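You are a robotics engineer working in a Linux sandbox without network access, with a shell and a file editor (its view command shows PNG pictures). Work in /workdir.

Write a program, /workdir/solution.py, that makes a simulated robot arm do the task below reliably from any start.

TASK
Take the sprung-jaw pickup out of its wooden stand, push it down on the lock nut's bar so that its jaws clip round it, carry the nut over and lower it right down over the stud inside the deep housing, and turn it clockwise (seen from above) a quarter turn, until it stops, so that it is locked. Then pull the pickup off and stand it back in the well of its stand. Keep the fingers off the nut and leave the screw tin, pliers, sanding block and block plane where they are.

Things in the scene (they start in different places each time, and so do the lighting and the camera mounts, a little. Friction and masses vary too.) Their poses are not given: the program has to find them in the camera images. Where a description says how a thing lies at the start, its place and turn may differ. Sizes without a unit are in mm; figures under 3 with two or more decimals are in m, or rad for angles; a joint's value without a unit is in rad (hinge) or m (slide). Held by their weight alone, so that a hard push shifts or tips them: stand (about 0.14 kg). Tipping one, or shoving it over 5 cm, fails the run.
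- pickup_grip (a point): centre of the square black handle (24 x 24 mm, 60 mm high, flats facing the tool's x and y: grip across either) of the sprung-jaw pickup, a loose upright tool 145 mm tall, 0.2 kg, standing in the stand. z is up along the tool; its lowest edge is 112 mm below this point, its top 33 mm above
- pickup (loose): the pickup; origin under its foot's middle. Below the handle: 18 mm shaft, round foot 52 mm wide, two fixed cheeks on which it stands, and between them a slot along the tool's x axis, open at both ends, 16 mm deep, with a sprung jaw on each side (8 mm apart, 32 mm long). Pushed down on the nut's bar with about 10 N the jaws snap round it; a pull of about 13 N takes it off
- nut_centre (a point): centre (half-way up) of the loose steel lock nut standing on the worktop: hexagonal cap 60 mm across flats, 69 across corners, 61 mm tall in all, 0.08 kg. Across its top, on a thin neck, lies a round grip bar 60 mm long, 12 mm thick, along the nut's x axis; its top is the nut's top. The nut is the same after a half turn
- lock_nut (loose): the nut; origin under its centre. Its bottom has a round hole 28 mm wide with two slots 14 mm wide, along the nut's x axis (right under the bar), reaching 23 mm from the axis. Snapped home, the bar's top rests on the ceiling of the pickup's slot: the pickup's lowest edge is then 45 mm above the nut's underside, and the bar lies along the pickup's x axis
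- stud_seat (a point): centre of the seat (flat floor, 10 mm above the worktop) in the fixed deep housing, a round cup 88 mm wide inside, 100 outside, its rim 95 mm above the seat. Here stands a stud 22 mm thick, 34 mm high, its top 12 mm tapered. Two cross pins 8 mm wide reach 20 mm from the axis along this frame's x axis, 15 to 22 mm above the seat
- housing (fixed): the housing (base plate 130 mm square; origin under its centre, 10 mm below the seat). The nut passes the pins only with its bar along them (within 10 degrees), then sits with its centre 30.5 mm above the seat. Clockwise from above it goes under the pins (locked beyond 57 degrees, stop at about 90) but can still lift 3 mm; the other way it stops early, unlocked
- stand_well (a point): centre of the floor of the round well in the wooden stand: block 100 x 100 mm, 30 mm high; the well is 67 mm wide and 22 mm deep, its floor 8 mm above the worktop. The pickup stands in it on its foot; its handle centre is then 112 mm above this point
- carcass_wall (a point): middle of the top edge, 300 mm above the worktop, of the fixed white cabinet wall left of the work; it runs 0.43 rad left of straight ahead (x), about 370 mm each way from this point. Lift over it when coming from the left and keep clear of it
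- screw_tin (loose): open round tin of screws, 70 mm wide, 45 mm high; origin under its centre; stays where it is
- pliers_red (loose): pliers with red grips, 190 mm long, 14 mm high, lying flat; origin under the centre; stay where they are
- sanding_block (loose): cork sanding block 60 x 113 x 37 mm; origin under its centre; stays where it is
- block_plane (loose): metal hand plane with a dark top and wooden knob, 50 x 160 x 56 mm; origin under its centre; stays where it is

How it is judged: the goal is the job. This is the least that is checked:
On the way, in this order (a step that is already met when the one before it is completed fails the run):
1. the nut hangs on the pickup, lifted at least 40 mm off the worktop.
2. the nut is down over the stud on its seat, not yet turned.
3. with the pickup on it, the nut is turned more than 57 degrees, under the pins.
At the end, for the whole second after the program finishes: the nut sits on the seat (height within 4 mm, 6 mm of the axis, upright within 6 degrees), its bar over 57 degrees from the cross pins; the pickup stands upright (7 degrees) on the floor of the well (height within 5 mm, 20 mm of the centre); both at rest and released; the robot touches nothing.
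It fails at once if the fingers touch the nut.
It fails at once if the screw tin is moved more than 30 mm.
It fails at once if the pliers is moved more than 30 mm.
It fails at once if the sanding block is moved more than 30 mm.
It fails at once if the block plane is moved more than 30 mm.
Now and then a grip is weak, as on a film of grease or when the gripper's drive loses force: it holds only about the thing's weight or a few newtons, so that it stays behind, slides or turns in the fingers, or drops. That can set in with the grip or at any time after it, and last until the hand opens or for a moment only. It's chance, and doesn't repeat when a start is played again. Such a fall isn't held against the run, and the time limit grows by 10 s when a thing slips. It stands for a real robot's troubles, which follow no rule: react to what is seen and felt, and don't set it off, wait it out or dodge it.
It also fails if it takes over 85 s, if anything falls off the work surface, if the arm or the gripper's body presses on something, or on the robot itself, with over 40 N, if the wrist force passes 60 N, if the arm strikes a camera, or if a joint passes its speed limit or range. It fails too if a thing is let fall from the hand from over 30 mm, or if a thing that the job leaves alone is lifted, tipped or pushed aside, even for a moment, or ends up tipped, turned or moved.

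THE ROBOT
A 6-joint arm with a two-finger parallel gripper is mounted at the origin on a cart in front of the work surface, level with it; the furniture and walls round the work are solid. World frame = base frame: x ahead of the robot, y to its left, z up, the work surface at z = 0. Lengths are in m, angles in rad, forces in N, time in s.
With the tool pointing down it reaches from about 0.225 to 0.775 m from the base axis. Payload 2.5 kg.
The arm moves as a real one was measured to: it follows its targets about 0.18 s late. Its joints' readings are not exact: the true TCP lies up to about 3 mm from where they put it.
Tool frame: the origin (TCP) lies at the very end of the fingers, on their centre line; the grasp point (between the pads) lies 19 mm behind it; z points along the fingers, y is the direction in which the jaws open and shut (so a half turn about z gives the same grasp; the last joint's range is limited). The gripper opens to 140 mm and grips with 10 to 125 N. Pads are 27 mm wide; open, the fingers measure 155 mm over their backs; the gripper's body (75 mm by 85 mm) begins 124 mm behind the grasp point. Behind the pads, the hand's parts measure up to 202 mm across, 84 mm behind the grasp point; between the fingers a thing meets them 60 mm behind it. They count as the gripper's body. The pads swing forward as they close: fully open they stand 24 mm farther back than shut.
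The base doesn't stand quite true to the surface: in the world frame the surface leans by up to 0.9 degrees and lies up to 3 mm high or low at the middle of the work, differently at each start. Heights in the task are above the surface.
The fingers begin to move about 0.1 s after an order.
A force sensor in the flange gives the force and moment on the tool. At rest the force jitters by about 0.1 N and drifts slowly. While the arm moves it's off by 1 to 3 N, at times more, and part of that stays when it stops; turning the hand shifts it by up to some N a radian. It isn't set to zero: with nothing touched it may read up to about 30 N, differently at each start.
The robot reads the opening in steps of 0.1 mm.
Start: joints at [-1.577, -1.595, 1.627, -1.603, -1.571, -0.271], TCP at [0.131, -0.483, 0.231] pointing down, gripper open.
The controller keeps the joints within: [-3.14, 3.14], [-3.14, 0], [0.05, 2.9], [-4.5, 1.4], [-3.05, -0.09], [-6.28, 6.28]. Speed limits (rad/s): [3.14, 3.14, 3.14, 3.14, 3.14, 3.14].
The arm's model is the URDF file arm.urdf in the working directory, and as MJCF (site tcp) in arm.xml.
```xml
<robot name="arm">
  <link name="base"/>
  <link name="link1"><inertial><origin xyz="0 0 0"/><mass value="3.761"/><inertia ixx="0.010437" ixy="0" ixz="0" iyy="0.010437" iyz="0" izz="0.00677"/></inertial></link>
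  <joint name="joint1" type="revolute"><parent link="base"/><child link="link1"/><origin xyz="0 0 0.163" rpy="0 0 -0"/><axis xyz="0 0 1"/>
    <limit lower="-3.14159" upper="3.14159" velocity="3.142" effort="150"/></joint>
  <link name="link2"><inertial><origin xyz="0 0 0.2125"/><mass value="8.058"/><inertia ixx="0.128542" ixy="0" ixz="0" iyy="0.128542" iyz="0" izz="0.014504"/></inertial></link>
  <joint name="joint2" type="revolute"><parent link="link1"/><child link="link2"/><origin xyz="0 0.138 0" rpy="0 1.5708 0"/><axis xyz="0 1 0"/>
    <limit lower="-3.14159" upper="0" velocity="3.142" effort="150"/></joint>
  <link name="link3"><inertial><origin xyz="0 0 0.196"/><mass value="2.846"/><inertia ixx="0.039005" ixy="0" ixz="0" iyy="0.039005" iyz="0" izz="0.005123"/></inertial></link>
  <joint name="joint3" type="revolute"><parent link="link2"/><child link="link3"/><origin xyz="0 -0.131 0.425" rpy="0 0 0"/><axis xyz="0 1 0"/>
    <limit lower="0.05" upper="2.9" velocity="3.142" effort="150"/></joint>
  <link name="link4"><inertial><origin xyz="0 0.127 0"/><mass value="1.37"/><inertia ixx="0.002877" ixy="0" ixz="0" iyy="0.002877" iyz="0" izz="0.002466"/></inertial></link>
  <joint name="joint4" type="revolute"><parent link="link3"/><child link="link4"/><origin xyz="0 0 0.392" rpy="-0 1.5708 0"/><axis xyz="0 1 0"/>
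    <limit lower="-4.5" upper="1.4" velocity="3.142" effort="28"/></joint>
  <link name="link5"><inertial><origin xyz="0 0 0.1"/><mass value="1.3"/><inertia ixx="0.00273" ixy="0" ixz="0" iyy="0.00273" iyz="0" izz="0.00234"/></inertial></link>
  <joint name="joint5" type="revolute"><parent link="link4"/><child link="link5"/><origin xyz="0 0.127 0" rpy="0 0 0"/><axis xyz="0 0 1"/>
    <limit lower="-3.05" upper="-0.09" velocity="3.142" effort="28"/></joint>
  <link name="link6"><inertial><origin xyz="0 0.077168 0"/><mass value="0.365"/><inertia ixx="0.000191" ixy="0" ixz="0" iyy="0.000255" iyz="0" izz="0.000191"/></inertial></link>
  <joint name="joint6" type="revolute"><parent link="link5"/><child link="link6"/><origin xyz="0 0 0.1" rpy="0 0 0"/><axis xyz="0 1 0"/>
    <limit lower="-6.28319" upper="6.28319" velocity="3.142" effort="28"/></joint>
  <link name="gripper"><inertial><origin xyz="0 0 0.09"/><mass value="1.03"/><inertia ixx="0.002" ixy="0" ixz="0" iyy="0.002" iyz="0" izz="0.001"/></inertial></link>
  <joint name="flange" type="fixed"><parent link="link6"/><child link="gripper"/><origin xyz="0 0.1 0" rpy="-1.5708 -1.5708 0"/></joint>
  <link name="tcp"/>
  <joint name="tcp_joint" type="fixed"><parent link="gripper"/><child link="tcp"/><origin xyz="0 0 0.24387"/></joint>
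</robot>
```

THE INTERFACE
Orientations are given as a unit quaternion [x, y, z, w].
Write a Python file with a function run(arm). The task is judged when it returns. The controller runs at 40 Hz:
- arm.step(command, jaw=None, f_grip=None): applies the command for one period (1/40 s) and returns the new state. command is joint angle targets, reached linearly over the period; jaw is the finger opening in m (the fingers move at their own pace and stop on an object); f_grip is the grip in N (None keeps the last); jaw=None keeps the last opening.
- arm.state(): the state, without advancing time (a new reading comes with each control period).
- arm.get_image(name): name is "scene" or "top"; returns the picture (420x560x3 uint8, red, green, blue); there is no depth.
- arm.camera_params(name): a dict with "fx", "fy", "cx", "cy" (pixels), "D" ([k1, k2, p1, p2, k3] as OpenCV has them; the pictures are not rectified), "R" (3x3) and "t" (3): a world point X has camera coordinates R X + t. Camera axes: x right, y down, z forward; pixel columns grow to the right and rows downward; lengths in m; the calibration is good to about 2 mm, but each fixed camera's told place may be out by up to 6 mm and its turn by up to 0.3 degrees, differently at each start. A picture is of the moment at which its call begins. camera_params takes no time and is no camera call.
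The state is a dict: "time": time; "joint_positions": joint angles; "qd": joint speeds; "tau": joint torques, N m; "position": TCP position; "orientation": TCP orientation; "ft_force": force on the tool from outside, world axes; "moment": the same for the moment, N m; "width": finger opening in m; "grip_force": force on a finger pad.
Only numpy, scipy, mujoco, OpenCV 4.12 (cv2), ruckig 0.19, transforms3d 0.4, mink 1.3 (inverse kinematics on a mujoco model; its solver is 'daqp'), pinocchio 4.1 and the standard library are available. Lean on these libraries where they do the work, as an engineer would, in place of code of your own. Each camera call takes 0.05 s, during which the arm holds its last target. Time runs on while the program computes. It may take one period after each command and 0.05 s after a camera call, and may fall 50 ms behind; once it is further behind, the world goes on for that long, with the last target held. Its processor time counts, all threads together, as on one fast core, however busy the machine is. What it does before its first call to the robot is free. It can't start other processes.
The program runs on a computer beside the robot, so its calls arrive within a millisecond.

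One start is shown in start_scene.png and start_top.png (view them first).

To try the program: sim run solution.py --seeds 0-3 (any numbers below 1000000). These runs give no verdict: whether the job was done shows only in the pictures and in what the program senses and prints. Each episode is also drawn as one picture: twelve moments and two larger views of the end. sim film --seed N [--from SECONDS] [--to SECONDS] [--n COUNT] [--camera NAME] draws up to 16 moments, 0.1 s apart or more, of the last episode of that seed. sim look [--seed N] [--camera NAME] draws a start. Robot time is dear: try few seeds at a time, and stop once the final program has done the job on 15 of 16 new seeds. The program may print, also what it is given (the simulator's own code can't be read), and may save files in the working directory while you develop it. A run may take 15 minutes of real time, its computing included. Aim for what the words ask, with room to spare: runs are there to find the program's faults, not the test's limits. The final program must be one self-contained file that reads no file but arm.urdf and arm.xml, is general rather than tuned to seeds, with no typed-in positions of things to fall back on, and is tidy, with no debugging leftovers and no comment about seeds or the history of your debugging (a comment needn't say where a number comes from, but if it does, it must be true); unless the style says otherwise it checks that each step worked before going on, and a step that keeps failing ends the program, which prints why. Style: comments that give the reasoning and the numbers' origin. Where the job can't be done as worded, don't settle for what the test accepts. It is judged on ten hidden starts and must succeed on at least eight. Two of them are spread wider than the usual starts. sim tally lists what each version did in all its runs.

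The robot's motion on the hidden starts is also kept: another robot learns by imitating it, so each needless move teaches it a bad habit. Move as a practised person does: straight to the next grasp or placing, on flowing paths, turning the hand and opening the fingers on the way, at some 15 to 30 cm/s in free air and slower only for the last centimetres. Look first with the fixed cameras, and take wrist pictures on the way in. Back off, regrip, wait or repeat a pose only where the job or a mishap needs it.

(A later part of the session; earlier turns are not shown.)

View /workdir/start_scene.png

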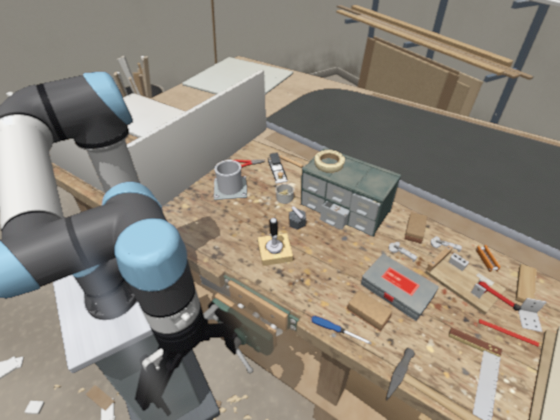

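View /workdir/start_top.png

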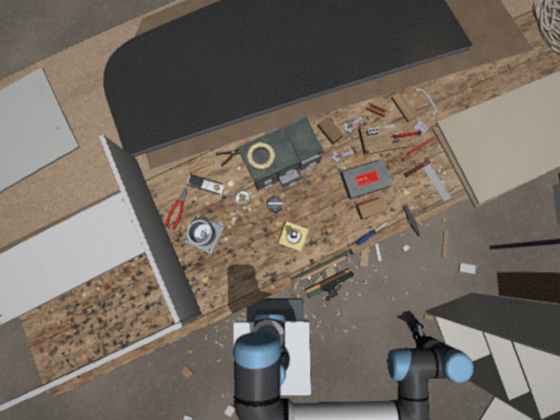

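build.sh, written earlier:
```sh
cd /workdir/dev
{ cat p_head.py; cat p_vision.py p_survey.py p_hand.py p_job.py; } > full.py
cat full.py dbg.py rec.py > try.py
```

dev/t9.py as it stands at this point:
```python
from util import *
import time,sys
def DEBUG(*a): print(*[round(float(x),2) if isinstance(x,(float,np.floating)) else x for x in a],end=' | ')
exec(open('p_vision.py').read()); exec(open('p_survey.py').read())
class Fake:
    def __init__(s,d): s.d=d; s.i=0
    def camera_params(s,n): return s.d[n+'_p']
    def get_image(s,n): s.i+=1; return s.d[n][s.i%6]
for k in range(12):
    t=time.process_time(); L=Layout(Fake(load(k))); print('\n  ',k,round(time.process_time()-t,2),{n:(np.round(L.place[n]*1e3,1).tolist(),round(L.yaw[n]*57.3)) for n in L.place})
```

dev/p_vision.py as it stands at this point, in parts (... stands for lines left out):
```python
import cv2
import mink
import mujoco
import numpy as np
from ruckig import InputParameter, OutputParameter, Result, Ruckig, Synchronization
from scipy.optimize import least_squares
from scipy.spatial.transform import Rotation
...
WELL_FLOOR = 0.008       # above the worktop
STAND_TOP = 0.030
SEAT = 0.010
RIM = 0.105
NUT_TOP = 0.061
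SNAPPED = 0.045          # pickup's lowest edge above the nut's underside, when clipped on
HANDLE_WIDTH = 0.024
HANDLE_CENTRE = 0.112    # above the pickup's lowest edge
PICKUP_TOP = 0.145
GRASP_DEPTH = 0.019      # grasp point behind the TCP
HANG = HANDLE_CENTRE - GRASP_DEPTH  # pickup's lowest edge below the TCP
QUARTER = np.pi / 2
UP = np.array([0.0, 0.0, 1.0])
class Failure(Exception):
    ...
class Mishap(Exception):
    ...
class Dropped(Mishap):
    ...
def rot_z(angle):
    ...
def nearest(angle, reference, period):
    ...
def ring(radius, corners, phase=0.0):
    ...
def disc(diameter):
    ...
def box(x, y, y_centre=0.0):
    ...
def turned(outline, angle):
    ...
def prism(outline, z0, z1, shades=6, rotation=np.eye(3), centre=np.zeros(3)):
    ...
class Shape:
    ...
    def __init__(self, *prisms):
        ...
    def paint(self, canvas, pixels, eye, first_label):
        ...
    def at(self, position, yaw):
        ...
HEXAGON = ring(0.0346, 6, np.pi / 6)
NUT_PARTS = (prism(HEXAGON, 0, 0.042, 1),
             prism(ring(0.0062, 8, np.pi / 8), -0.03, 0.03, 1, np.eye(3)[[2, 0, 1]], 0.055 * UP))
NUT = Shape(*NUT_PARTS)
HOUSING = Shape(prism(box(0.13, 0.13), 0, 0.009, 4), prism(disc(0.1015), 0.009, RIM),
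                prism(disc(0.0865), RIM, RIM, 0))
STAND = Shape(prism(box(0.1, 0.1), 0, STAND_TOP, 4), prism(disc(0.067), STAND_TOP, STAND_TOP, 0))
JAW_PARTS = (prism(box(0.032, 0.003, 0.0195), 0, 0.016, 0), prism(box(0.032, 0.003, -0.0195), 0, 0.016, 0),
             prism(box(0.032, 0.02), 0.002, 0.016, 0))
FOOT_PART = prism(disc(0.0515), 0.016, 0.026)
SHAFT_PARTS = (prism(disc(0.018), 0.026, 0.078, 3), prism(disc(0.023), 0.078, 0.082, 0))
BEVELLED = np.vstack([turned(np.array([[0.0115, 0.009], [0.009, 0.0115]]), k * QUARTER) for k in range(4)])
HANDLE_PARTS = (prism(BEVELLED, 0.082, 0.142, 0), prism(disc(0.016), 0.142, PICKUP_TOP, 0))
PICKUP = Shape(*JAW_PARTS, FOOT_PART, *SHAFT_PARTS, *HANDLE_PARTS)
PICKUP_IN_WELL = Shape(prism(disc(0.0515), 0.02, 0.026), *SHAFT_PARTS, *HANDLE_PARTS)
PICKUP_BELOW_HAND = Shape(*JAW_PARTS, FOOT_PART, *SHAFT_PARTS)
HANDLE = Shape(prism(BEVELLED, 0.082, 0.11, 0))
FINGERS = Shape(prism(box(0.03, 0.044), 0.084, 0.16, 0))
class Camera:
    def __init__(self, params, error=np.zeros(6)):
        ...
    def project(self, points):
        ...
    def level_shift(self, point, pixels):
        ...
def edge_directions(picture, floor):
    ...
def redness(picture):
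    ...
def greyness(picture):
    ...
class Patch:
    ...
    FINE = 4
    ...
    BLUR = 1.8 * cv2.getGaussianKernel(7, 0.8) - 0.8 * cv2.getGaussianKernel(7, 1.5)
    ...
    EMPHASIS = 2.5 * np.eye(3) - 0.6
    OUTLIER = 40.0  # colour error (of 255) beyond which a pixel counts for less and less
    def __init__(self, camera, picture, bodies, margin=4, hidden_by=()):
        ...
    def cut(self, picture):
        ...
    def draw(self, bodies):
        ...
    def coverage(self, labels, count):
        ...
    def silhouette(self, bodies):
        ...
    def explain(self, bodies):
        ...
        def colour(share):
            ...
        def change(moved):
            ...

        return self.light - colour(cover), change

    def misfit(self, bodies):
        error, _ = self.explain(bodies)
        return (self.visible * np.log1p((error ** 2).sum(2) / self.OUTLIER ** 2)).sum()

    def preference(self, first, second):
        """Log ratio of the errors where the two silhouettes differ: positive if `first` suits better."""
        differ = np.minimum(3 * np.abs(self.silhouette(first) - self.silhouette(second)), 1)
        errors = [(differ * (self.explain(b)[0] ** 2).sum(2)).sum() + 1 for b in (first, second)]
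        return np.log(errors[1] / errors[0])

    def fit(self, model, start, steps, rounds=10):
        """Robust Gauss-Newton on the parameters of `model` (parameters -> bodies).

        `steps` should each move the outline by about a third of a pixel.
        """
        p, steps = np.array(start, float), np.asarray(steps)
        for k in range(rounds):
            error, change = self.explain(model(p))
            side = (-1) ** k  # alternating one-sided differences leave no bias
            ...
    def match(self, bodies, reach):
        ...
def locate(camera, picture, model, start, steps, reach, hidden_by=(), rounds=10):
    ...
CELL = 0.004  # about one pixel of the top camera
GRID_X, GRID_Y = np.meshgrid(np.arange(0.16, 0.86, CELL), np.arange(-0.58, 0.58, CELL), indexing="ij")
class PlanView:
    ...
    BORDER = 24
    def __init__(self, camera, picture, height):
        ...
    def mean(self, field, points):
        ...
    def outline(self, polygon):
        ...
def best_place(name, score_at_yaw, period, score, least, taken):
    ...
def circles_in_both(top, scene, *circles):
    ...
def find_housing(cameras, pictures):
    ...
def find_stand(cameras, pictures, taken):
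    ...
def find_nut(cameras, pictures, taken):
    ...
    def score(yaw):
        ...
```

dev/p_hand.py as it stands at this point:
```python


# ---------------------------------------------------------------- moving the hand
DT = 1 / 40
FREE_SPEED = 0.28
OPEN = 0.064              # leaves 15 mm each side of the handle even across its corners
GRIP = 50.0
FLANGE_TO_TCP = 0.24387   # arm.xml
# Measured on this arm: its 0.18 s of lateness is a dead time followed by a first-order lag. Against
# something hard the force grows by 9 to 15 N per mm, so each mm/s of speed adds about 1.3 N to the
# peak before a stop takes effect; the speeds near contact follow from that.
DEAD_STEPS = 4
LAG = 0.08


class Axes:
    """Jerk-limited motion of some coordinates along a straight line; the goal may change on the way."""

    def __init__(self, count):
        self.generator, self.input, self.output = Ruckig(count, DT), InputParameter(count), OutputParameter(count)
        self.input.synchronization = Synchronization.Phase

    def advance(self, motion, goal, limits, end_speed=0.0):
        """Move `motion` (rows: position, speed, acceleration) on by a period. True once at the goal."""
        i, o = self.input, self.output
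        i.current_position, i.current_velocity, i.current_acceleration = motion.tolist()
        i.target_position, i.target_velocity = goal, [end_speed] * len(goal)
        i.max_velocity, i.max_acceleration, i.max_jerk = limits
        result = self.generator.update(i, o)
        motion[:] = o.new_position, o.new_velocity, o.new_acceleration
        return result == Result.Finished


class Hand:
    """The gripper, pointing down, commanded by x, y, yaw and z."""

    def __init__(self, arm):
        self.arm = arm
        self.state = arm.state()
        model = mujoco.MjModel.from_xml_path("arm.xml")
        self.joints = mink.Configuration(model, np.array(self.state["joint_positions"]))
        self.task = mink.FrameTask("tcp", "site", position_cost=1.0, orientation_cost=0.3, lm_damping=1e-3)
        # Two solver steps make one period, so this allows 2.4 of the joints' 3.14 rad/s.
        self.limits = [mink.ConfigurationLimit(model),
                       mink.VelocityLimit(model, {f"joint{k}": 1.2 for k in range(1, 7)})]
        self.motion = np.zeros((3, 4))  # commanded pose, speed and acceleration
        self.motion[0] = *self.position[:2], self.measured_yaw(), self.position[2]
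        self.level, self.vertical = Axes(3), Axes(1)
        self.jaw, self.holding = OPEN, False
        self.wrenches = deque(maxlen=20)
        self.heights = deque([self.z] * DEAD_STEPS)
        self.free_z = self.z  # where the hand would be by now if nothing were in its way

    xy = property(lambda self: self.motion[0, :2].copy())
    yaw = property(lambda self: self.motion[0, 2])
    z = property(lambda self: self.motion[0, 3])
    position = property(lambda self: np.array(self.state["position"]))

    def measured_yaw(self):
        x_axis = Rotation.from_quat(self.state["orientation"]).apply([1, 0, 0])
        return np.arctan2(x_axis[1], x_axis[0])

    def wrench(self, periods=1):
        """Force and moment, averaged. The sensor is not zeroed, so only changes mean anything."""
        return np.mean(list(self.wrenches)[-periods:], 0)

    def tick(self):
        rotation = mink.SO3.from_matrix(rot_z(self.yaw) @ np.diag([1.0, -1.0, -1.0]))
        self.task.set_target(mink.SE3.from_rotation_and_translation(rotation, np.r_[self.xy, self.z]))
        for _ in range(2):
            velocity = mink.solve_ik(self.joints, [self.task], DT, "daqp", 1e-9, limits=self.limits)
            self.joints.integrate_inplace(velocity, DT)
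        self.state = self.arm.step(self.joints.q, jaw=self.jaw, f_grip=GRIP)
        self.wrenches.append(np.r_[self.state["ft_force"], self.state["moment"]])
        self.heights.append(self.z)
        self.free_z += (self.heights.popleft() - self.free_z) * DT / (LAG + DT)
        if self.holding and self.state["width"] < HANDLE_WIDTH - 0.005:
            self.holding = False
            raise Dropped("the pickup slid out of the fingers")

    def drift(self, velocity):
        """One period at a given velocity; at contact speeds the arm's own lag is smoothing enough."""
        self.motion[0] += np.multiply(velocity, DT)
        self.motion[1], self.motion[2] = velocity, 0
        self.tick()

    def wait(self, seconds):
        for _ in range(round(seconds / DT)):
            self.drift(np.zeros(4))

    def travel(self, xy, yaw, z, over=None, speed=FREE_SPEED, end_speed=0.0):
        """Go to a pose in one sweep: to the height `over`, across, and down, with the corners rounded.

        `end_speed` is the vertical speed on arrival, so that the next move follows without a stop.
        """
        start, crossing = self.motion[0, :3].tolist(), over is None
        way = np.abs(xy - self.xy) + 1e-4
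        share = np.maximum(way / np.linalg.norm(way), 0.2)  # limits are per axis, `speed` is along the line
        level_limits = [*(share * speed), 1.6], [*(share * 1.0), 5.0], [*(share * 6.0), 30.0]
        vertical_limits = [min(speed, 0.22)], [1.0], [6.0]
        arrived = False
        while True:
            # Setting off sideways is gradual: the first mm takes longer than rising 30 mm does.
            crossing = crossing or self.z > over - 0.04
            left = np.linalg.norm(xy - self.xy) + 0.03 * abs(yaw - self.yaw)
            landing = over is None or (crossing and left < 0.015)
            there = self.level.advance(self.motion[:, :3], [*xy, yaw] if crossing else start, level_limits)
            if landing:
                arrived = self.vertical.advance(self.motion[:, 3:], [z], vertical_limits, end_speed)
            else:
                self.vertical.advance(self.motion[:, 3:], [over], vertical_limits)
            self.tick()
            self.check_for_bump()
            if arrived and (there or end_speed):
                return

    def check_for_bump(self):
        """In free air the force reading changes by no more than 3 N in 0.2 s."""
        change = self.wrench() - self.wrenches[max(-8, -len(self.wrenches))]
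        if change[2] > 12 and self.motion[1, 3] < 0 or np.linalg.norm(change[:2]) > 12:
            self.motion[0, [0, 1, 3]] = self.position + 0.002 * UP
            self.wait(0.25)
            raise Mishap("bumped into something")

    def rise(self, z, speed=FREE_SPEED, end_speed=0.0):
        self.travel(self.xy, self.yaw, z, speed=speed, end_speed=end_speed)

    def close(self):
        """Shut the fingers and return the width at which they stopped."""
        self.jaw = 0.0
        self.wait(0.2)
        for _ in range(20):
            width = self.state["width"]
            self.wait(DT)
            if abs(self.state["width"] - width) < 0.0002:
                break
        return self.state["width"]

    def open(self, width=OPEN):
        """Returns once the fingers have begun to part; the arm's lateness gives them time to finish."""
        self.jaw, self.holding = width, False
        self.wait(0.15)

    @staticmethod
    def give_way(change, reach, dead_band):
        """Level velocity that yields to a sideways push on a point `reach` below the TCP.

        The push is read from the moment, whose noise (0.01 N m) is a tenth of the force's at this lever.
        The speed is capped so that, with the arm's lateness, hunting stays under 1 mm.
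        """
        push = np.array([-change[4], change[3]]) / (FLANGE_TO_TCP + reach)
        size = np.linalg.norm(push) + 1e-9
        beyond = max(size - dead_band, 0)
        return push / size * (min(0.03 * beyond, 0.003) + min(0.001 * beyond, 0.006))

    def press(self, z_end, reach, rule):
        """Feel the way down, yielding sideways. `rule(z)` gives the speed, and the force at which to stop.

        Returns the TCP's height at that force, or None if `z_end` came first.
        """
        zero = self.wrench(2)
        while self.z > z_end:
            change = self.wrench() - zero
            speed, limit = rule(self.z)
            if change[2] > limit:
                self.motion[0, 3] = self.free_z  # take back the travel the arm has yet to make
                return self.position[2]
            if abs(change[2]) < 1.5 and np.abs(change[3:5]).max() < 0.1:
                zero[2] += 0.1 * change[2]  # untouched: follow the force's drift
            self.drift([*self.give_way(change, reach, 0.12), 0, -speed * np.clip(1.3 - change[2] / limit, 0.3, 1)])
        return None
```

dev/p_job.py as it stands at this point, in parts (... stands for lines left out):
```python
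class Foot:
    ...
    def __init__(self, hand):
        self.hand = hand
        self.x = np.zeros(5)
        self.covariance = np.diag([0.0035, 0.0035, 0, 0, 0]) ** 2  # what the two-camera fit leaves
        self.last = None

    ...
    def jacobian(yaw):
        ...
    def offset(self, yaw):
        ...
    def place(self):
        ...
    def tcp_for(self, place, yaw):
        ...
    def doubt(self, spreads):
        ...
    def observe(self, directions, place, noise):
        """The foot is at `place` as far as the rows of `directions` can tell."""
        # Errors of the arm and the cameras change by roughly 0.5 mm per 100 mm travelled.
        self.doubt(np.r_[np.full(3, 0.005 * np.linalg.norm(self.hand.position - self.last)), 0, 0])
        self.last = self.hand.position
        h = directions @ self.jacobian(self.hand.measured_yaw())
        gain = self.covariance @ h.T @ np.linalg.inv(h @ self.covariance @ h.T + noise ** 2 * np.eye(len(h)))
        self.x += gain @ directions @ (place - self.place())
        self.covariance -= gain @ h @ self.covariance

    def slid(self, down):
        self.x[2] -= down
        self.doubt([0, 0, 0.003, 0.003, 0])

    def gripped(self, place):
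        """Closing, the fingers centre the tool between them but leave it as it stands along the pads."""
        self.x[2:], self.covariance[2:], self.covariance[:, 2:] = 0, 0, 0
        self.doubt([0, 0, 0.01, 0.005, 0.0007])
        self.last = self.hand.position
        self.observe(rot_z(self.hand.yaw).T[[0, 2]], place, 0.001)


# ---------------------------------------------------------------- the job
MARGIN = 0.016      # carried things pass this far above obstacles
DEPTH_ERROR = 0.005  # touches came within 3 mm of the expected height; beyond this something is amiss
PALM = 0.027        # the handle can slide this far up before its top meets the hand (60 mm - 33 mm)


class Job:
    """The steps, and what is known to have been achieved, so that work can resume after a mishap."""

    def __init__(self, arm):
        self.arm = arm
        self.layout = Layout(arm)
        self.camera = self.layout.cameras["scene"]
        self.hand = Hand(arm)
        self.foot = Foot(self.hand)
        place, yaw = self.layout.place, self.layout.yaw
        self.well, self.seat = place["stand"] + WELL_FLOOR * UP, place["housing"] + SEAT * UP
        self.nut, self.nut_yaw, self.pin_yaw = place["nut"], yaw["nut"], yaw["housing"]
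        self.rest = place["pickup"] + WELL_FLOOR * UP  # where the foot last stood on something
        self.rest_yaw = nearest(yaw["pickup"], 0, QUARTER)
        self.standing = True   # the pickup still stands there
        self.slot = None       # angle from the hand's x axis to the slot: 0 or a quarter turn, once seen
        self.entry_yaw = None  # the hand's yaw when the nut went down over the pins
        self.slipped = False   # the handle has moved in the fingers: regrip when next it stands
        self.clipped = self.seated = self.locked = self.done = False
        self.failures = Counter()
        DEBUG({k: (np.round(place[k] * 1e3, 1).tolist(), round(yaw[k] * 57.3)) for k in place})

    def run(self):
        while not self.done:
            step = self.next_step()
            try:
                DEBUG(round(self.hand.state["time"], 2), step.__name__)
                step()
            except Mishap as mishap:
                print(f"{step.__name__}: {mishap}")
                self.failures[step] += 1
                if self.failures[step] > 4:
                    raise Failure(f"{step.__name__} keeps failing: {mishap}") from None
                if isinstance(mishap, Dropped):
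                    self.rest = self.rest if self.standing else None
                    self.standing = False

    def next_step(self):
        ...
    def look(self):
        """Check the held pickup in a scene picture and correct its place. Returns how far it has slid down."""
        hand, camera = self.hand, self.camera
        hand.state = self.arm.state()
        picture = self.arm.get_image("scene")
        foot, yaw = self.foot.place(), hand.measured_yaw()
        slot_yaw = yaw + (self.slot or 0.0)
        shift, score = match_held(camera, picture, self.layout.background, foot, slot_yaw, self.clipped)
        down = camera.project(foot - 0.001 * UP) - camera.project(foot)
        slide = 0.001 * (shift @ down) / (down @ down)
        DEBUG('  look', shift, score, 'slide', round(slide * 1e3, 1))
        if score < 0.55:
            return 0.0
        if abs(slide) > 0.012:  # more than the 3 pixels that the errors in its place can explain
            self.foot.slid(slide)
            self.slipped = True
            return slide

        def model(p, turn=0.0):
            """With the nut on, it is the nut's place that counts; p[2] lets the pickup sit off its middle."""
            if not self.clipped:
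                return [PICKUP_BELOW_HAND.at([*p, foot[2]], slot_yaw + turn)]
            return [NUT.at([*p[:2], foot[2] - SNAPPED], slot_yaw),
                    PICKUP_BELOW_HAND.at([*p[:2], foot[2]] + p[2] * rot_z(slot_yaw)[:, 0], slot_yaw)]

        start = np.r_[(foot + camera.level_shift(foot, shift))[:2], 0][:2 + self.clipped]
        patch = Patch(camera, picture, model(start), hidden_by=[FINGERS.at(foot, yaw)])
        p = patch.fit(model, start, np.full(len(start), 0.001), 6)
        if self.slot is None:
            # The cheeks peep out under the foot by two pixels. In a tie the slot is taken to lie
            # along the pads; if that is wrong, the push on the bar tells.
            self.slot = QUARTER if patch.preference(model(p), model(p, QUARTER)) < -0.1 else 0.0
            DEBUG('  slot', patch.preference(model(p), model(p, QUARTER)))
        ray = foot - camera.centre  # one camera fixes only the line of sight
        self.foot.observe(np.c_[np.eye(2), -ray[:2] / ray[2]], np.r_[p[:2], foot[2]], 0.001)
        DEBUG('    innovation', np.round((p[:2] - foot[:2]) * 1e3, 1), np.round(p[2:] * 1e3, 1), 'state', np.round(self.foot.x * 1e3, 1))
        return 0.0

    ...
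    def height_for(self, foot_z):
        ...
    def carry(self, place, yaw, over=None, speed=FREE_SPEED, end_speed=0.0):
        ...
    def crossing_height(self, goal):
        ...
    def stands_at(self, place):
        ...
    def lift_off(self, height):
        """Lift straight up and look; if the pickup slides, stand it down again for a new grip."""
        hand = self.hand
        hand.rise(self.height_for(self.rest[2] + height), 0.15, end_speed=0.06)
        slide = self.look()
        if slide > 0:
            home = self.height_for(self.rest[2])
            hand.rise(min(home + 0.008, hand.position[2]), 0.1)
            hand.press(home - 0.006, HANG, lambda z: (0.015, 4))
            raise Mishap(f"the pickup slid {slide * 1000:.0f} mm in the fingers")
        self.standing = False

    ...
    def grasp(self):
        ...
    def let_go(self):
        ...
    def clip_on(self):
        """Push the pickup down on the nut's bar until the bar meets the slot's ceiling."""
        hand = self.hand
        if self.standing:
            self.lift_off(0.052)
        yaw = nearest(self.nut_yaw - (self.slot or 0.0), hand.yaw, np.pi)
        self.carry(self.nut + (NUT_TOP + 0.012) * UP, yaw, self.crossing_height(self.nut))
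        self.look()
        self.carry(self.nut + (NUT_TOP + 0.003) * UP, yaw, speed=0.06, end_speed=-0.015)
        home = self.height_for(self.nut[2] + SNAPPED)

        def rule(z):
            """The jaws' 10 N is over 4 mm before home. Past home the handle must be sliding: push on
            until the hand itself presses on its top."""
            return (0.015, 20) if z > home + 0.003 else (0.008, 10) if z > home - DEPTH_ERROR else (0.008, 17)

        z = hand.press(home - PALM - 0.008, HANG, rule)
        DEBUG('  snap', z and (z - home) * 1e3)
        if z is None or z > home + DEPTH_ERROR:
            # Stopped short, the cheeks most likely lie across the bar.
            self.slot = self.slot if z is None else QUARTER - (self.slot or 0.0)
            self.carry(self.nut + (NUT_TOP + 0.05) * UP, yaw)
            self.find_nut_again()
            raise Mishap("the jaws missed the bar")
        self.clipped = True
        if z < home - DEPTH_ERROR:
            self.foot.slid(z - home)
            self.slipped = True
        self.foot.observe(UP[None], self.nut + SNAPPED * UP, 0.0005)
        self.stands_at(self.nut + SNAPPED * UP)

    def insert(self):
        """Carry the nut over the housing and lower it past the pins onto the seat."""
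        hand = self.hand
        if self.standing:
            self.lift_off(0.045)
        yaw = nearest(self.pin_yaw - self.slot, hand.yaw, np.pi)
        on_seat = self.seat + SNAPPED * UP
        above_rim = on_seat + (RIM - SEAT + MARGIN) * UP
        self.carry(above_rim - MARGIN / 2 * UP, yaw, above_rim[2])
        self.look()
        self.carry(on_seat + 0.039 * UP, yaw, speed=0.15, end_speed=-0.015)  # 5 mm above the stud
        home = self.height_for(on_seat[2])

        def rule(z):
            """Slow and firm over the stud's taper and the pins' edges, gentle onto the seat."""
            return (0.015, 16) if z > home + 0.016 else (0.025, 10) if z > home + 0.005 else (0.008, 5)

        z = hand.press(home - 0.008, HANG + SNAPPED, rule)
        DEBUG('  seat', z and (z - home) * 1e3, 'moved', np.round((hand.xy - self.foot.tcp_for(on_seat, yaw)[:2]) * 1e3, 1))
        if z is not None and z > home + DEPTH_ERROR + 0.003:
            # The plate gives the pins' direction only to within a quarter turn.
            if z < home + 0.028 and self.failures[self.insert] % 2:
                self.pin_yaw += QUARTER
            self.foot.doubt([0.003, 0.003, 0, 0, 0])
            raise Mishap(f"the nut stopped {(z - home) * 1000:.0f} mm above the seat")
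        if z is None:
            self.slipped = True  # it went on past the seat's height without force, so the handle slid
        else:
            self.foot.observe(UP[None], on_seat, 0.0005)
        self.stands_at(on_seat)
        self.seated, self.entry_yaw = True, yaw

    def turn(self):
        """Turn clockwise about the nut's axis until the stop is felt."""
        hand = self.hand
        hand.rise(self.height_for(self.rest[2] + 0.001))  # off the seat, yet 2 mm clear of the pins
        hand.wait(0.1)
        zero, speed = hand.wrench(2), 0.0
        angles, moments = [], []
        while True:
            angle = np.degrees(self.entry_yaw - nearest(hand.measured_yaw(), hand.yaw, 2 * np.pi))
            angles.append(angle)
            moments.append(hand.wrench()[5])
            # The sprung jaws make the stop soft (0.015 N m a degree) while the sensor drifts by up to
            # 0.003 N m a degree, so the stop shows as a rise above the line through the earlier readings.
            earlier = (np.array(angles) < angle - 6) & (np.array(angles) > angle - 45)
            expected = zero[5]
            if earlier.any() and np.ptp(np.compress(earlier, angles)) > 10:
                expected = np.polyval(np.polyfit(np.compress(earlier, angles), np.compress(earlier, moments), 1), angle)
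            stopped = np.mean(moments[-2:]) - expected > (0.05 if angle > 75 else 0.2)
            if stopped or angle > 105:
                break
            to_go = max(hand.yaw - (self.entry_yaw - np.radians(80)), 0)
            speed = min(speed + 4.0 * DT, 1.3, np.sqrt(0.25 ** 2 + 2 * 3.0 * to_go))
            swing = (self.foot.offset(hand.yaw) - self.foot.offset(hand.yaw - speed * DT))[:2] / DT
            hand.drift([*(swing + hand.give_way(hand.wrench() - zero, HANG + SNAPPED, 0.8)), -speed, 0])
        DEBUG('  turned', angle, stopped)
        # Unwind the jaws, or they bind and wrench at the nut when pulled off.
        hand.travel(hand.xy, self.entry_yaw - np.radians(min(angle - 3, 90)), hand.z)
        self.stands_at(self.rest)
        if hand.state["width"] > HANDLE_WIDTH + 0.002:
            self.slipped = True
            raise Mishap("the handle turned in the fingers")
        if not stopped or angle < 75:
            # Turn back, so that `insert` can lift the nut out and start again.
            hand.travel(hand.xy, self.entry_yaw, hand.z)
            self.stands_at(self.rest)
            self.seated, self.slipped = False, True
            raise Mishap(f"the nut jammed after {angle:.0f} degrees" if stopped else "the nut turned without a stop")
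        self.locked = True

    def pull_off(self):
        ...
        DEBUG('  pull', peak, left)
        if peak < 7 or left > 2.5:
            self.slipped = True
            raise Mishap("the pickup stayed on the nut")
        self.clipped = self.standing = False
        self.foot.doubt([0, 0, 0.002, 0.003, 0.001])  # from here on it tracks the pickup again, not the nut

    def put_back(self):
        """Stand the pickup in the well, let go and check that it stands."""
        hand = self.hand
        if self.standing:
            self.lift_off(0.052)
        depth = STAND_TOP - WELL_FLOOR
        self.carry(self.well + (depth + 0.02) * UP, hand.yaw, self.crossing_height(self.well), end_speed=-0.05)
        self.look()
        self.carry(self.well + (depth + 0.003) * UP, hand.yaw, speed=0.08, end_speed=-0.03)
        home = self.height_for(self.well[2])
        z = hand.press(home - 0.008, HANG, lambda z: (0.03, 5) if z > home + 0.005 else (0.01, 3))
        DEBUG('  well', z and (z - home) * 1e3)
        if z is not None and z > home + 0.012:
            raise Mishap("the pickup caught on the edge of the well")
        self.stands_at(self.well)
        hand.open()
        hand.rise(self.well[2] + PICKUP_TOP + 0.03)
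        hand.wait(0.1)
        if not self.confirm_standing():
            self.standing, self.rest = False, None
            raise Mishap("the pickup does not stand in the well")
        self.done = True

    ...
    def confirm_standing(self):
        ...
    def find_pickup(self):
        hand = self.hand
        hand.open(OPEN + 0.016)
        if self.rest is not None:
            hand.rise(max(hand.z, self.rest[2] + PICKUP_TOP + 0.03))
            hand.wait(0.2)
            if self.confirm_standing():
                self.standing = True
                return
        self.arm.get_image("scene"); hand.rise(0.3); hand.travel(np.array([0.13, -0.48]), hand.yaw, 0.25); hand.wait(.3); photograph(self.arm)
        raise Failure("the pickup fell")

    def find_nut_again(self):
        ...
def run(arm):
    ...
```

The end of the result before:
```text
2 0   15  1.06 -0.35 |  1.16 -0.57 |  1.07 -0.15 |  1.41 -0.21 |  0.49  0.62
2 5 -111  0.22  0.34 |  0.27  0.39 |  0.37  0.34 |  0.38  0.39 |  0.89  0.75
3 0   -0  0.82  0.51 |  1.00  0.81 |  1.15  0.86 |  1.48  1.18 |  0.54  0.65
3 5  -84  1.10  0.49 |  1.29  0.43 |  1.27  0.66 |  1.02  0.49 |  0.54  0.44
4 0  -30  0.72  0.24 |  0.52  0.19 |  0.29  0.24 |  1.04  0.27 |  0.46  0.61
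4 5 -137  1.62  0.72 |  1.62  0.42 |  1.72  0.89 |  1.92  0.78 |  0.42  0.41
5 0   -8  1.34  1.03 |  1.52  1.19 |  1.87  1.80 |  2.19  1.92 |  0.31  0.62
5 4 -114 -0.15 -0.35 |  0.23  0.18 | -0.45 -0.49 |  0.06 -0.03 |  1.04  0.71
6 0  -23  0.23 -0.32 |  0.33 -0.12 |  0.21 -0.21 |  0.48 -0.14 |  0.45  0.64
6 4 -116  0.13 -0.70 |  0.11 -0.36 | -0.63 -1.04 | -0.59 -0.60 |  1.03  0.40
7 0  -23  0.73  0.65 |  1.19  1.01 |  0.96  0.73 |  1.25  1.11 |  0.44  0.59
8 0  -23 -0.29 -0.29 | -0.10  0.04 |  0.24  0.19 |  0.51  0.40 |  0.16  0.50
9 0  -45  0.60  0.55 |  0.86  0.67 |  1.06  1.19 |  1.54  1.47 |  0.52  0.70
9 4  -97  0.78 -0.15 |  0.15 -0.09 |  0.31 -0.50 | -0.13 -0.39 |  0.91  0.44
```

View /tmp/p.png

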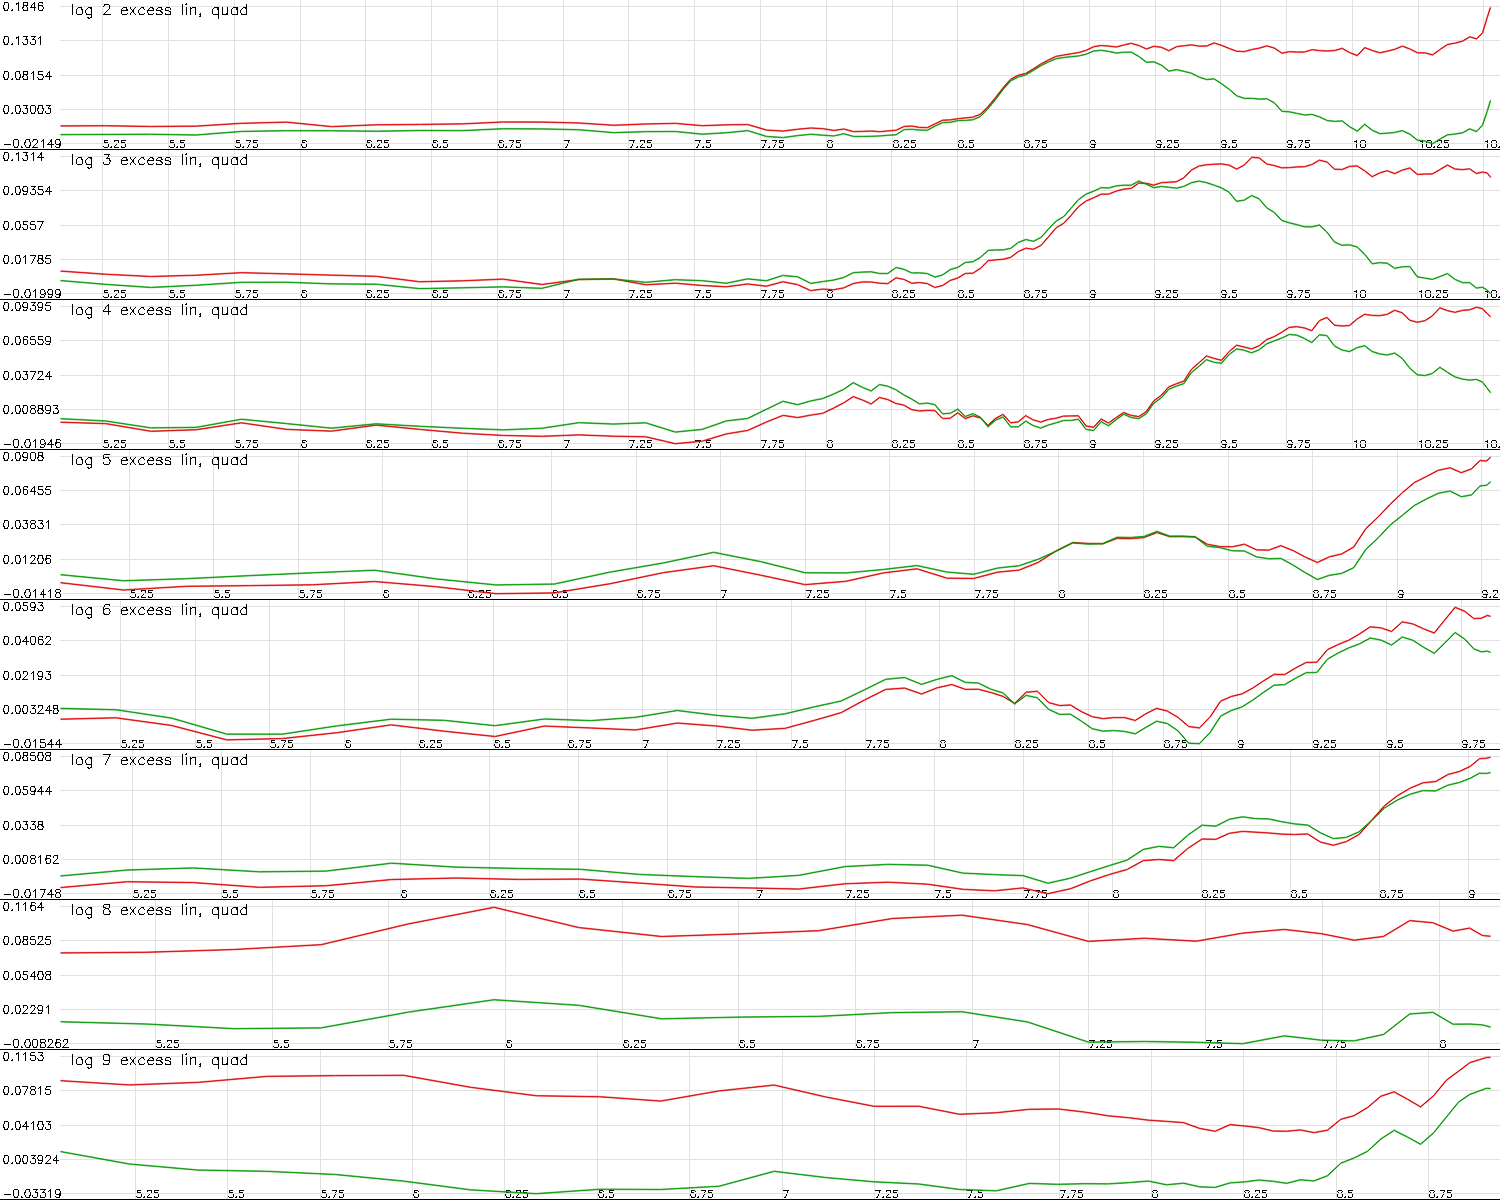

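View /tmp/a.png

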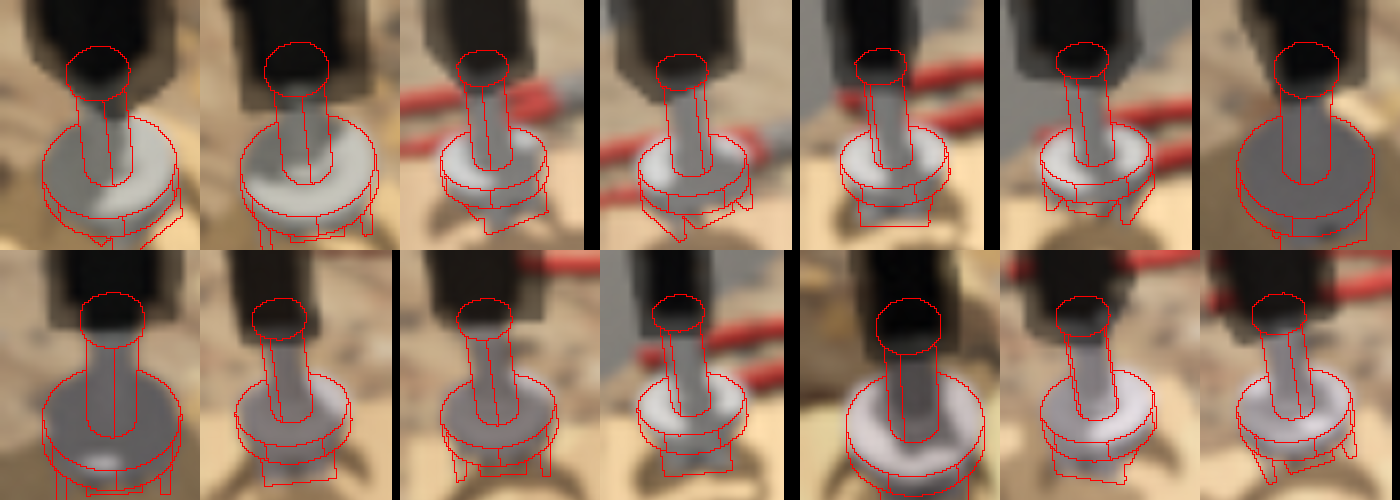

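```bash
cd /workdir/dev; python3 - <<'E'
import re
def sub(s,a,b):
    assert a in s,a
    return s.replace(a,b)
def between(s,a,b,new):
    i=s.index(a); j=s.index(b,i); return s[:i]+new+s[j:]
s=open('p_vision.py').read()
s=between(s,"    def preference(","    def fit(",'''    def preference(self, first, second):
        """Which of two metal silhouettes suits the wood behind better: up to 1 for `first`, -1 for `second`."""
        a, b, red = self.silhouette(first), self.silhouette(second), redness(self.picture)
        differ = np.abs(a - b) > 0.02
        around = (cv2.dilate(np.abs(a - b), np.ones((7, 7))) > 0.3) & (np.maximum(a, b) < 0.03)
        metal, wood = np.median(red[np.minimum(a, b) > 0.95]), np.median(red[around])
        share = np.clip((wood - red) / max(wood - metal, 0.05), 0, 1)
        return np.corrcoef((a - b)[differ], (share - (a + b) / 2)[differ])[0, 1]

''')
open('p_vision.py','w').write(s)

s=open('p_hand.py').read()
s=sub(s,"        arrived = False\n","        arrived, forces = False, deque(maxlen=8)\n")
s=sub(s,"            self.check_for_bump()\n","            forces.append(self.wrench()[:3])\n            self.check_for_bump(forces[-1] - forces[0])\n")
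s=between(s,"    def check_for_bump","            self.motion[0, [0, 1, 3]]",'''    def check_for_bump(self, change):
        """In free air the force reading changes by no more than about 3 N in 0.2 s."""
        if (change[2] > 12 and self.motion[1, 3] < 0) or np.linalg.norm(change[:2]) > 12:
''')
s=sub(s,"self.motion[0, 3] = self.free_z  # take back the travel the arm has yet to make","self.motion[0, 3], self.motion[1] = self.free_z, 0  # take back the travel not yet made")
s=sub(s,'''-speed * np.clip(1.3 - change[2] / limit, 0.3, 1)])
''','''-speed * np.clip(1.3 - change[2] / limit, 0.3, 1)])
        self.motion[1] = 0
''')
open('p_hand.py','w').write(s)

s=open('p_job.py').read()
s=between(s,"        if self.slot is None:","        ray = foot",'''        if self.slot is None:
            # The cheeks peep out under the foot by two pixels; a clear view gives 0.4 to 0.75 either way.
            # In doubt the slot is taken to lie along the pads; if that is wrong, the push on the bar tells.
            other = patch.fit(lambda q: model(q, QUARTER), start, [0.001, 0.001], 6)
            between = (p + other) / 2
            DEBUG('  slot', patch.preference(model(between), model(between, QUARTER)))
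            across = patch.preference(model(between), model(between, QUARTER)) < -0.15
            self.slot, p = (QUARTER, other) if across else (0.0, p)
''')
s=between(s,"        zero, speed = hand.wrench(2), 0.0","            to_go =",'''        zero, speed = hand.wrench(2), 0.0
        angles, moments = [], []
        while True:
            angle = np.degrees(self.entry_yaw - nearest(hand.measured_yaw(), hand.yaw, 2 * np.pi))
            angles.append(angle)
            moments.append(hand.wrench()[5])
            # The stop was felt at 85 to 93 degrees; before that only a real jam counts.
            self.stop_felt = rise_above_trend(angles, moments) > (0.045 if angle > 84 else 0.3)
            if self.stop_felt or angle > 99:
                break
''')
s=sub(s,"np.radians(80)), 0)","np.radians(84)), 0)")
s=between(s,"        DEBUG('  turned'","    def put_back",'''        DEBUG('  turned', angle, self.stop_felt)
        if angle < 80:
            hand.travel(hand.xy, self.entry_yaw, hand.z)  # turn back, to lift the nut out and start again
            self.stands_at(self.rest)
            self.seated = False
            raise Mishap(f"the nut jammed after {angle:.0f} degrees")
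        # Unwind the jaws, or they bind and wrench at the nut when pulled off.
        hand.travel(hand.xy, self.entry_yaw - np.radians(min(angle - 3, 92)), hand.z)
        self.stands_at(self.rest)
        if hand.state["width"] > HANDLE_WIDTH + 0.002:
            self.slipped = True
            raise Mishap("the handle turned in the fingers")
        self.locked = True

    def pull_off(self):
        """Pull straight up. Only a locked nut resists and then lets go, so the force also proves the lock."""
        hand = self.hand
        zero, start, forces = hand.wrench(2), hand.z, []
        while hand.z < start + 0.022:  # 3 mm of play, 11 mm until the jaws are off, and the arm's lateness
            hand.drift([*hand.give_way(hand.wrench() - zero, HANG, 1.0), 0, 0.03])
            forces.append(hand.wrench()[2])
        DEBUG('  pull', np.median(forces[-3:]) - min(forces))
        if np.median(forces[-3:]) - min(forces) < 4:  # 6 N or more is usual
            self.lift_off(RIM - SEAT + MARGIN)  # if the handle slides instead, this finds out
            if not self.stop_felt:
                self.seated = self.locked = False
                raise Mishap("the nut was not locked and came up too")
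        self.clipped = self.standing = False
        self.foot.return_to_stand()

''')
s=sub(s,'''        if self.standing:
            self.lift_off(0.052)
        depth =''','''        if self.standing:
            self.lift_off(RIM - SEAT - SNAPPED + 0.03)
        depth =''')
s=sub(s,'''            self.lift_off(0.052)
        yaw = nearest(self.nut_yaw''','''            self.lift_off(0.052)
            if np.linalg.norm(self.rest - self.well) < 0.02:
                self.foot.note_stand()
        yaw = nearest(self.nut_yaw''')
s=sub(s,'''                if isinstance(mishap, Dropped):
                    self.rest = self.rest if self.standing else None
''','''                if isinstance(mishap, Dropped):
''')
s=sub(s,"self.clipped = self.seated = self.locked = self.done = False","self.clipped = self.seated = self.stop_felt = self.locked = self.done = False")
s=sub(s,"            self.standing, self.rest = False, None\n","            self.standing = False\n")
s=between(s,"        if self.rest is not None:","        self.arm.get_image(\"scene\"); hand",'''        hand.rise(max(hand.z, self.rest[2] + PICKUP_TOP + 0.03))
        hand.wait(0.2)
        if self.confirm_standing():
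            self.standing = True
            return
''')
s=sub(s,'''    def slid(self, down):
''','''    def note_stand(self):
        self.at_stand = self.x.copy(), self.covariance.copy(), self.last

    def return_to_stand(self):
        """The arm's and cameras' errors repeat with place, so with the same grip the old estimate holds there."""
        if self.at_stand:
            self.x, self.covariance, self.last = self.at_stand
        self.doubt([0, 0, 0, 0.002, 0])  # the work may have pivoted the tool a little between the pads

    def slid(self, down):
        self.at_stand = None
''')
s=sub(s,"        self.last = None\n","        self.last = self.at_stand = None\n")
s=sub(s,"        self.last = self.hand.position\n        self.observe(","        self.last, self.at_stand = self.hand.position, None\n        self.observe(")
s=sub(s,'''class Job:''','''def rise_above_trend(angles, moments):
    """How far the twisting moment lies above the curve through its earlier readings.

    The sprung jaws make the stop soft (about 0.015 N m a degree), and turning the hand shifts the
    sensor's zero by nearly as much, but smoothly; so the stop shows only as a knee.
    """
    angles, moments = np.array(angles), np.array(moments)
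    earlier = (angles < angles[-1] - 7) & (angles > angles[-1] - 60)
    span = np.ptp(angles[earlier]) if earlier.any() else 0
    if span < 8:
        return moments[-2:].mean() - moments[0]
    trend = np.polyfit(angles[earlier], moments[earlier], 2 if span > 30 else 1)
    return moments[-2:].mean() - np.polyval(trend, angles[-1])


class Job:''')
open('p_job.py','w').write(s)
E
cat > go.sh <<'E'
cd /workdir; sim run ${2:-dev/try.py} --seeds $1 > /tmp/last.txt; cat /tmp/last.txt >> /workdir/dev/all_runs.txt
grep -vE "scores|^    (housing|stand|nut) [0-9]|printed|drawn" /tmp/last.txt | sed 's/(forces smoothed.*limit)//'
E
sh build.sh; sh go.sh 5-10
```

```text
seed 5: ran (22.67 s, 0.24 s of it while the program computed)
  peaks : {'wrist_N': 11.84, 'joint_speed': 0.41}
    adjust 6.2 [-0.1 -0.2  5.8] 1.1
    pins [1.45 2.58] [1.44 0.78]
    {'housing': ([496.7, 204.1, 1.2], -36), 'stand': ([473.0, -150.8, -0.9], -12), 'pickup': ([476.1, -149.8, -0.9], -23), 'nut': ([476.6, 27.9, 0.1], -33)}
    0.44 grasp
      width 22.94 48.519
    3.54 clip_on
      look [0 0] 1.032 slide 0.0
      slot 0.617
        innovation [-1.  -3.1] [] state [-1.  -2.5 -0.5 -0.  -0.1]
      look [ 0 -1] 1.329 slide -4.6
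        innovation [4.3 7.3] [] state [ 3.4 -0.9  1.9 -3.  -0. ]
      snap 3.223
    6.99 insert
      look [0 0] 1.211 slide 0.0
        innovation [-0.  -2.5] [0.2] state [ 4.3  0.1 -1.  -3.   0. ]
      look [0 1] 1.401 slide 4.2
        innovation [-3.8 -8.1] [1.6] state [ 1.7 -1.5 -3.9 -1.6  0. ]
      seat -1.193 moved [0.6 0.4]
    12.72 turn
      turned 91.206 True
    15.67 pull_off
      pull 6.025
    16.42 put_back
      look [ 0 -1] 1.359 slide -4.6
        innovation [0.3 0.6] [] state [-0.9 -2.4 -0.5 -0.4 -0.2]
      well -0.195
      standing [-0.3 -1.9] 0.551 23.0 170.0 off well [-0.3 -1.9]
    log 10
seed 6: ran (23.82 s, 0.17 s of it while the program computed)
  peaks : {'wrist_N': 9.83, 'joint_speed': 0.56}
    adjust 4.3 [0.5 0.6 1.1] 0.8
    pins [2.23 0.86] [0.29 1.03]
    {'housing': ([554.3, -170.9, 0.2], -14), 'stand': ([494.0, 196.8, 0.6], -8), 'pickup': ([493.2, 195.3, 0.6], -45), 'nut': ([540.0, 63.5, 0.5], -5)}
    0.37 grasp
      width 23.088 48.585
    4.49 clip_on
      look [ 0 -1] 1.256 slide -4.9
      slot 0.733
        innovation [0.3 1.2] [] state [ 0.5  0.7 -0.1 -0.2  0. ]
      look [ 0 -1] 1.518 slide -4.8
        innovation [0.2 1.9] [] state [-0.8  2.   0.1  1.2  0.1]
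      snap -0.427
    8.22 insert
      look [1 0] 1.218 slide 0.5
        innovation [ 0.6 -1.7] [-0.6] state [ 0.   1.   0.4  0.4 -0. ]
      look [0 0] 1.394 slide 0.0
        innovation [ 0.5 -1.1] [-1.] state [ 0.4  0.4  0.3  0.5 -0. ]
      seat -0.686 moved [-0.   0.1]
    14.09 turn
      turned 87.946 True
    16.79 pull_off
      pull 6.583
    17.54 put_back
      look [ 0 -1] 1.465 slide -4.8
        innovation [0.1 1.6] [] state [ 0.6  0.7 -0.  -1.4 -0.1]
      well 0.395
      standing [ 0.3 -4. ] 0.524 51.0 158.0 off well [ 0.2 -4. ]
    log 11
seed 7: ran (24.54 s, 0.37 s of it while the program computed)
  peaks : {'wrist_N': 11.14, 'joint_speed': 0.41}
    adjust 5.8 [-0.  -0.3  8.7] 0.8
    pins [2.58 3.72] [1.69 1.06]
    {'housing': ([473.6, 248.9, 2.9], 26), 'stand': ([520.3, -287.1, -1.8], -16), 'pickup': ([519.5, -288.3, -1.8], -38), 'nut': ([516.5, -12.2, 0.6], 27)}
    0.57 grasp
      width 22.94 48.61
    3.52 clip_on
      look [0 0] 1.12 slide 0.0
      slot 0.639
        innovation [ 0.1 -2.6] [] state [-0.9 -1.6 -0.3  0.5 -0.1]
      look [-1 -2] 1.372 slide -9.5
        innovation [3.4 9.4] [] state [-3.8  3.4  1.4  6.1 -0.3]
      snap -1.636
    7.92 insert
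      look [1 0] 1.138 slide 0.4
        innovation [ 1.  -4.4] [-3.] state [-2.   1.   2.8  3.7 -0.3]
      look [0 0] 1.051 slide 0.0
        innovation [ 1.  -4.8] [-0.1] state [-0.6 -0.6  1.1  3.6 -0.4]
      seat -0.985 moved [-0.1 -0. ]
    13.94 turn
      turned 84.306 True
    16.42 pull_off
      pull 7.274
    17.17 put_back
      look [ 0 -1] 1.405 slide -4.6
        innovation [0.9 1.2] [] state [ 0.5 -2.1 -0.3 -1.1 -0. ]
      well -3.913
      standing [-3.4 -4.6] 0.446 43.0 101.0 off well [-3.4 -4.5]
    log 12
seed 8: ran (25.92 s, 0.5 s of it while the program computed)
  peaks : {'wrist_N': 11.21, 'joint_speed': 0.41}
    adjust 3.9 [ 0.2 -3.7 -3.2] 0.8
    pins [3.59 1.98] [0.53 1.05]
    {'housing': ([537.5, -274.5, 1.3], -10), 'stand': ([568.2, 243.0, -0.5], 16), 'pickup': ([568.8, 242.4, -0.5], -8), 'nut': ([452.4, 98.4, 0.4], -8)}
    0.7 grasp
      width 22.94 48.779
    5.12 clip_on
      look [ 0 -1] 1.147 slide -5.0
      slot 0.793
        innovation [1.3 0.1] [] state [ 0.2 -0.   0.   0.4 -0. ]
      look [0 0] 1.47 slide 0.0
        innovation [-1.7 -0.8] [] state [-0.5 -0.3 -0.4  0.2 -0. ]
      snap -0.62
    9.03 insert
      look [ 0 -1] 1.031 slide -4.7
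        innovation [-1. -1.] [-0.1] state [-0.9 -1.2  0.1  0.  -0. ]
      look [ 0 -1] 1.201 slide -4.3
        innovation [-0.8  0.7] [-0.3] state [-1.5 -0.7  0.1 -0.  -0. ]
      seat -0.871 moved [0. 0.]
    15.43 turn
      turned 90.863 True
    18.32 pull_off
      pull 6.855
    19.07 put_back
      look [ 1 -2] 1.281 slide -9.4
        innovation [6.6 5.4] [] state [ 5.4 -0.8  0.2 -5.6  0.1]
      well 0.354
      standing [-1.8 -2.4] 0.463 55.0 154.0 off well [-2.2 -2.7]
    log 13
seed 9: ran (25.52 s, 0.29 s of it while the program computed)
  peaks : {'wrist_N': 10.15, 'joint_speed': 0.62}
    adjust 3.4 [ 0.1 -0.8  1.7] 0.4
    pins [4.23 2.05] [2.16 1.06]
    {'housing': ([463.4, 181.2, 0.5], 33), 'stand': ([575.6, -95.1, -0.1], 16), 'pickup': ([577.2, -93.6, -0.1], -38), 'nut': ([571.1, 35.6, 0.1], -92)}
    0.49 grasp
      width 25.456 48.594
    3.97 clip_on
      look [0 6] 0.655 slide 29.2
    clip_on: the pickup slid out of the fingers
    4.72 find_pickup
      standing [1.7 1.8] 0.605 28.0 156.0 off well [3.3 3.3]
    5.59 grasp
      width 22.94 48.926
    6.89 clip_on
      look [ 0 -2] 1.077 slide -9.7
      slot 0.739
        innovation [2.5 4.3] [] state [ 2.4  3.4  0.3 -0.2  0.2]
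      look [ 0 -1] 1.463 slide -4.7
        innovation [-0.6  1.3] [] state [ 2.3  4.   0.6 -0.1 -0.1]
      snap -0.229
    10.72 insert
      look [ 0 -1] 1.342 slide -4.7
        innovation [-1.8  2.1] [4.5] state [ 1.7  5.1  0.8  0.4 -0.4]
      look [ 0 -1] 1.609 slide -4.2
        innovation [ 0.9 -0.2] [1.6] state [ 2.1  4.7  0.8 -0.  -0.4]
      seat 0.179 moved [-0.1  0.1]
    16.29 turn
      turned 84.308 True
    18.77 pull_off
      pull 7.067
    19.52 put_back
      look [ 0 -1] 1.266 slide -4.8
        innovation [-0.2  1.9] [] state [ 2.4  4.1  0.4  0.6 -0.1]
      well 0.727
      standing [1.3 0.7] 0.55 27.0 157.5 off well [1.2 0.7]
    log 15
seed 10: ran (25.28 s, 0.28 s of it while the program computed)
  peaks : {'wrist_N': 9.92, 'joint_speed': 0.41}
    adjust 6.8 [0.4 2.4 6.9] 1.2
    pins [4.98 5.38] [1.2  2.33]
    {'housing': ([569.3, -271.8, -2.3], 27), 'stand': ([628.8, 278.4, 1.6], -20), 'pickup': ([633.4, 278.7, 1.6], -15), 'nut': ([646.5, 129.4, 0.6], -33)}
    0.48 grasp
      width 22.94 48.627
    5.13 clip_on
      look [ 0 -1] 1.211 slide -5.0
      slot 0.619
        innovation [1.1 2.9] [] state [0.6 2.3 0.1 0.  0.1]
      look [-1 -1] 1.256 slide -4.9
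        innovation [-1.3  2.2] [] state [ 1.1  3.2  0.1 -1.2 -0. ]
      snap 0.006
    8.86 insert
      look [0 0] 0.833 slide 0.0
        innovation [ 0.6 -2.4] [-3.] state [ 0.6  2.6  0.1 -0.3  0. ]
      look [0 0] 1.361 slide 0.0
        innovation [-2.2 -2.2] [-1.1] state [ 0.   1.5 -0.9 -1.2  0.1]
      seat 0.534 moved [-0.1 -0.1]
    15.18 turn
      turned 84.322 True
    17.66 pull_off
      pull 7.305
    18.41 put_back
      look [ 0 -1] 1.508 slide -4.9
        innovation [1.5 1.3] [] state [ 2.7  1.9  0.2 -1.7  0.2]
      well 0.307
      standing [ 0.5 -2.9] 0.376 64.5 127.0 off well [ 0.4 -3. ]
    log 14
6 run
```

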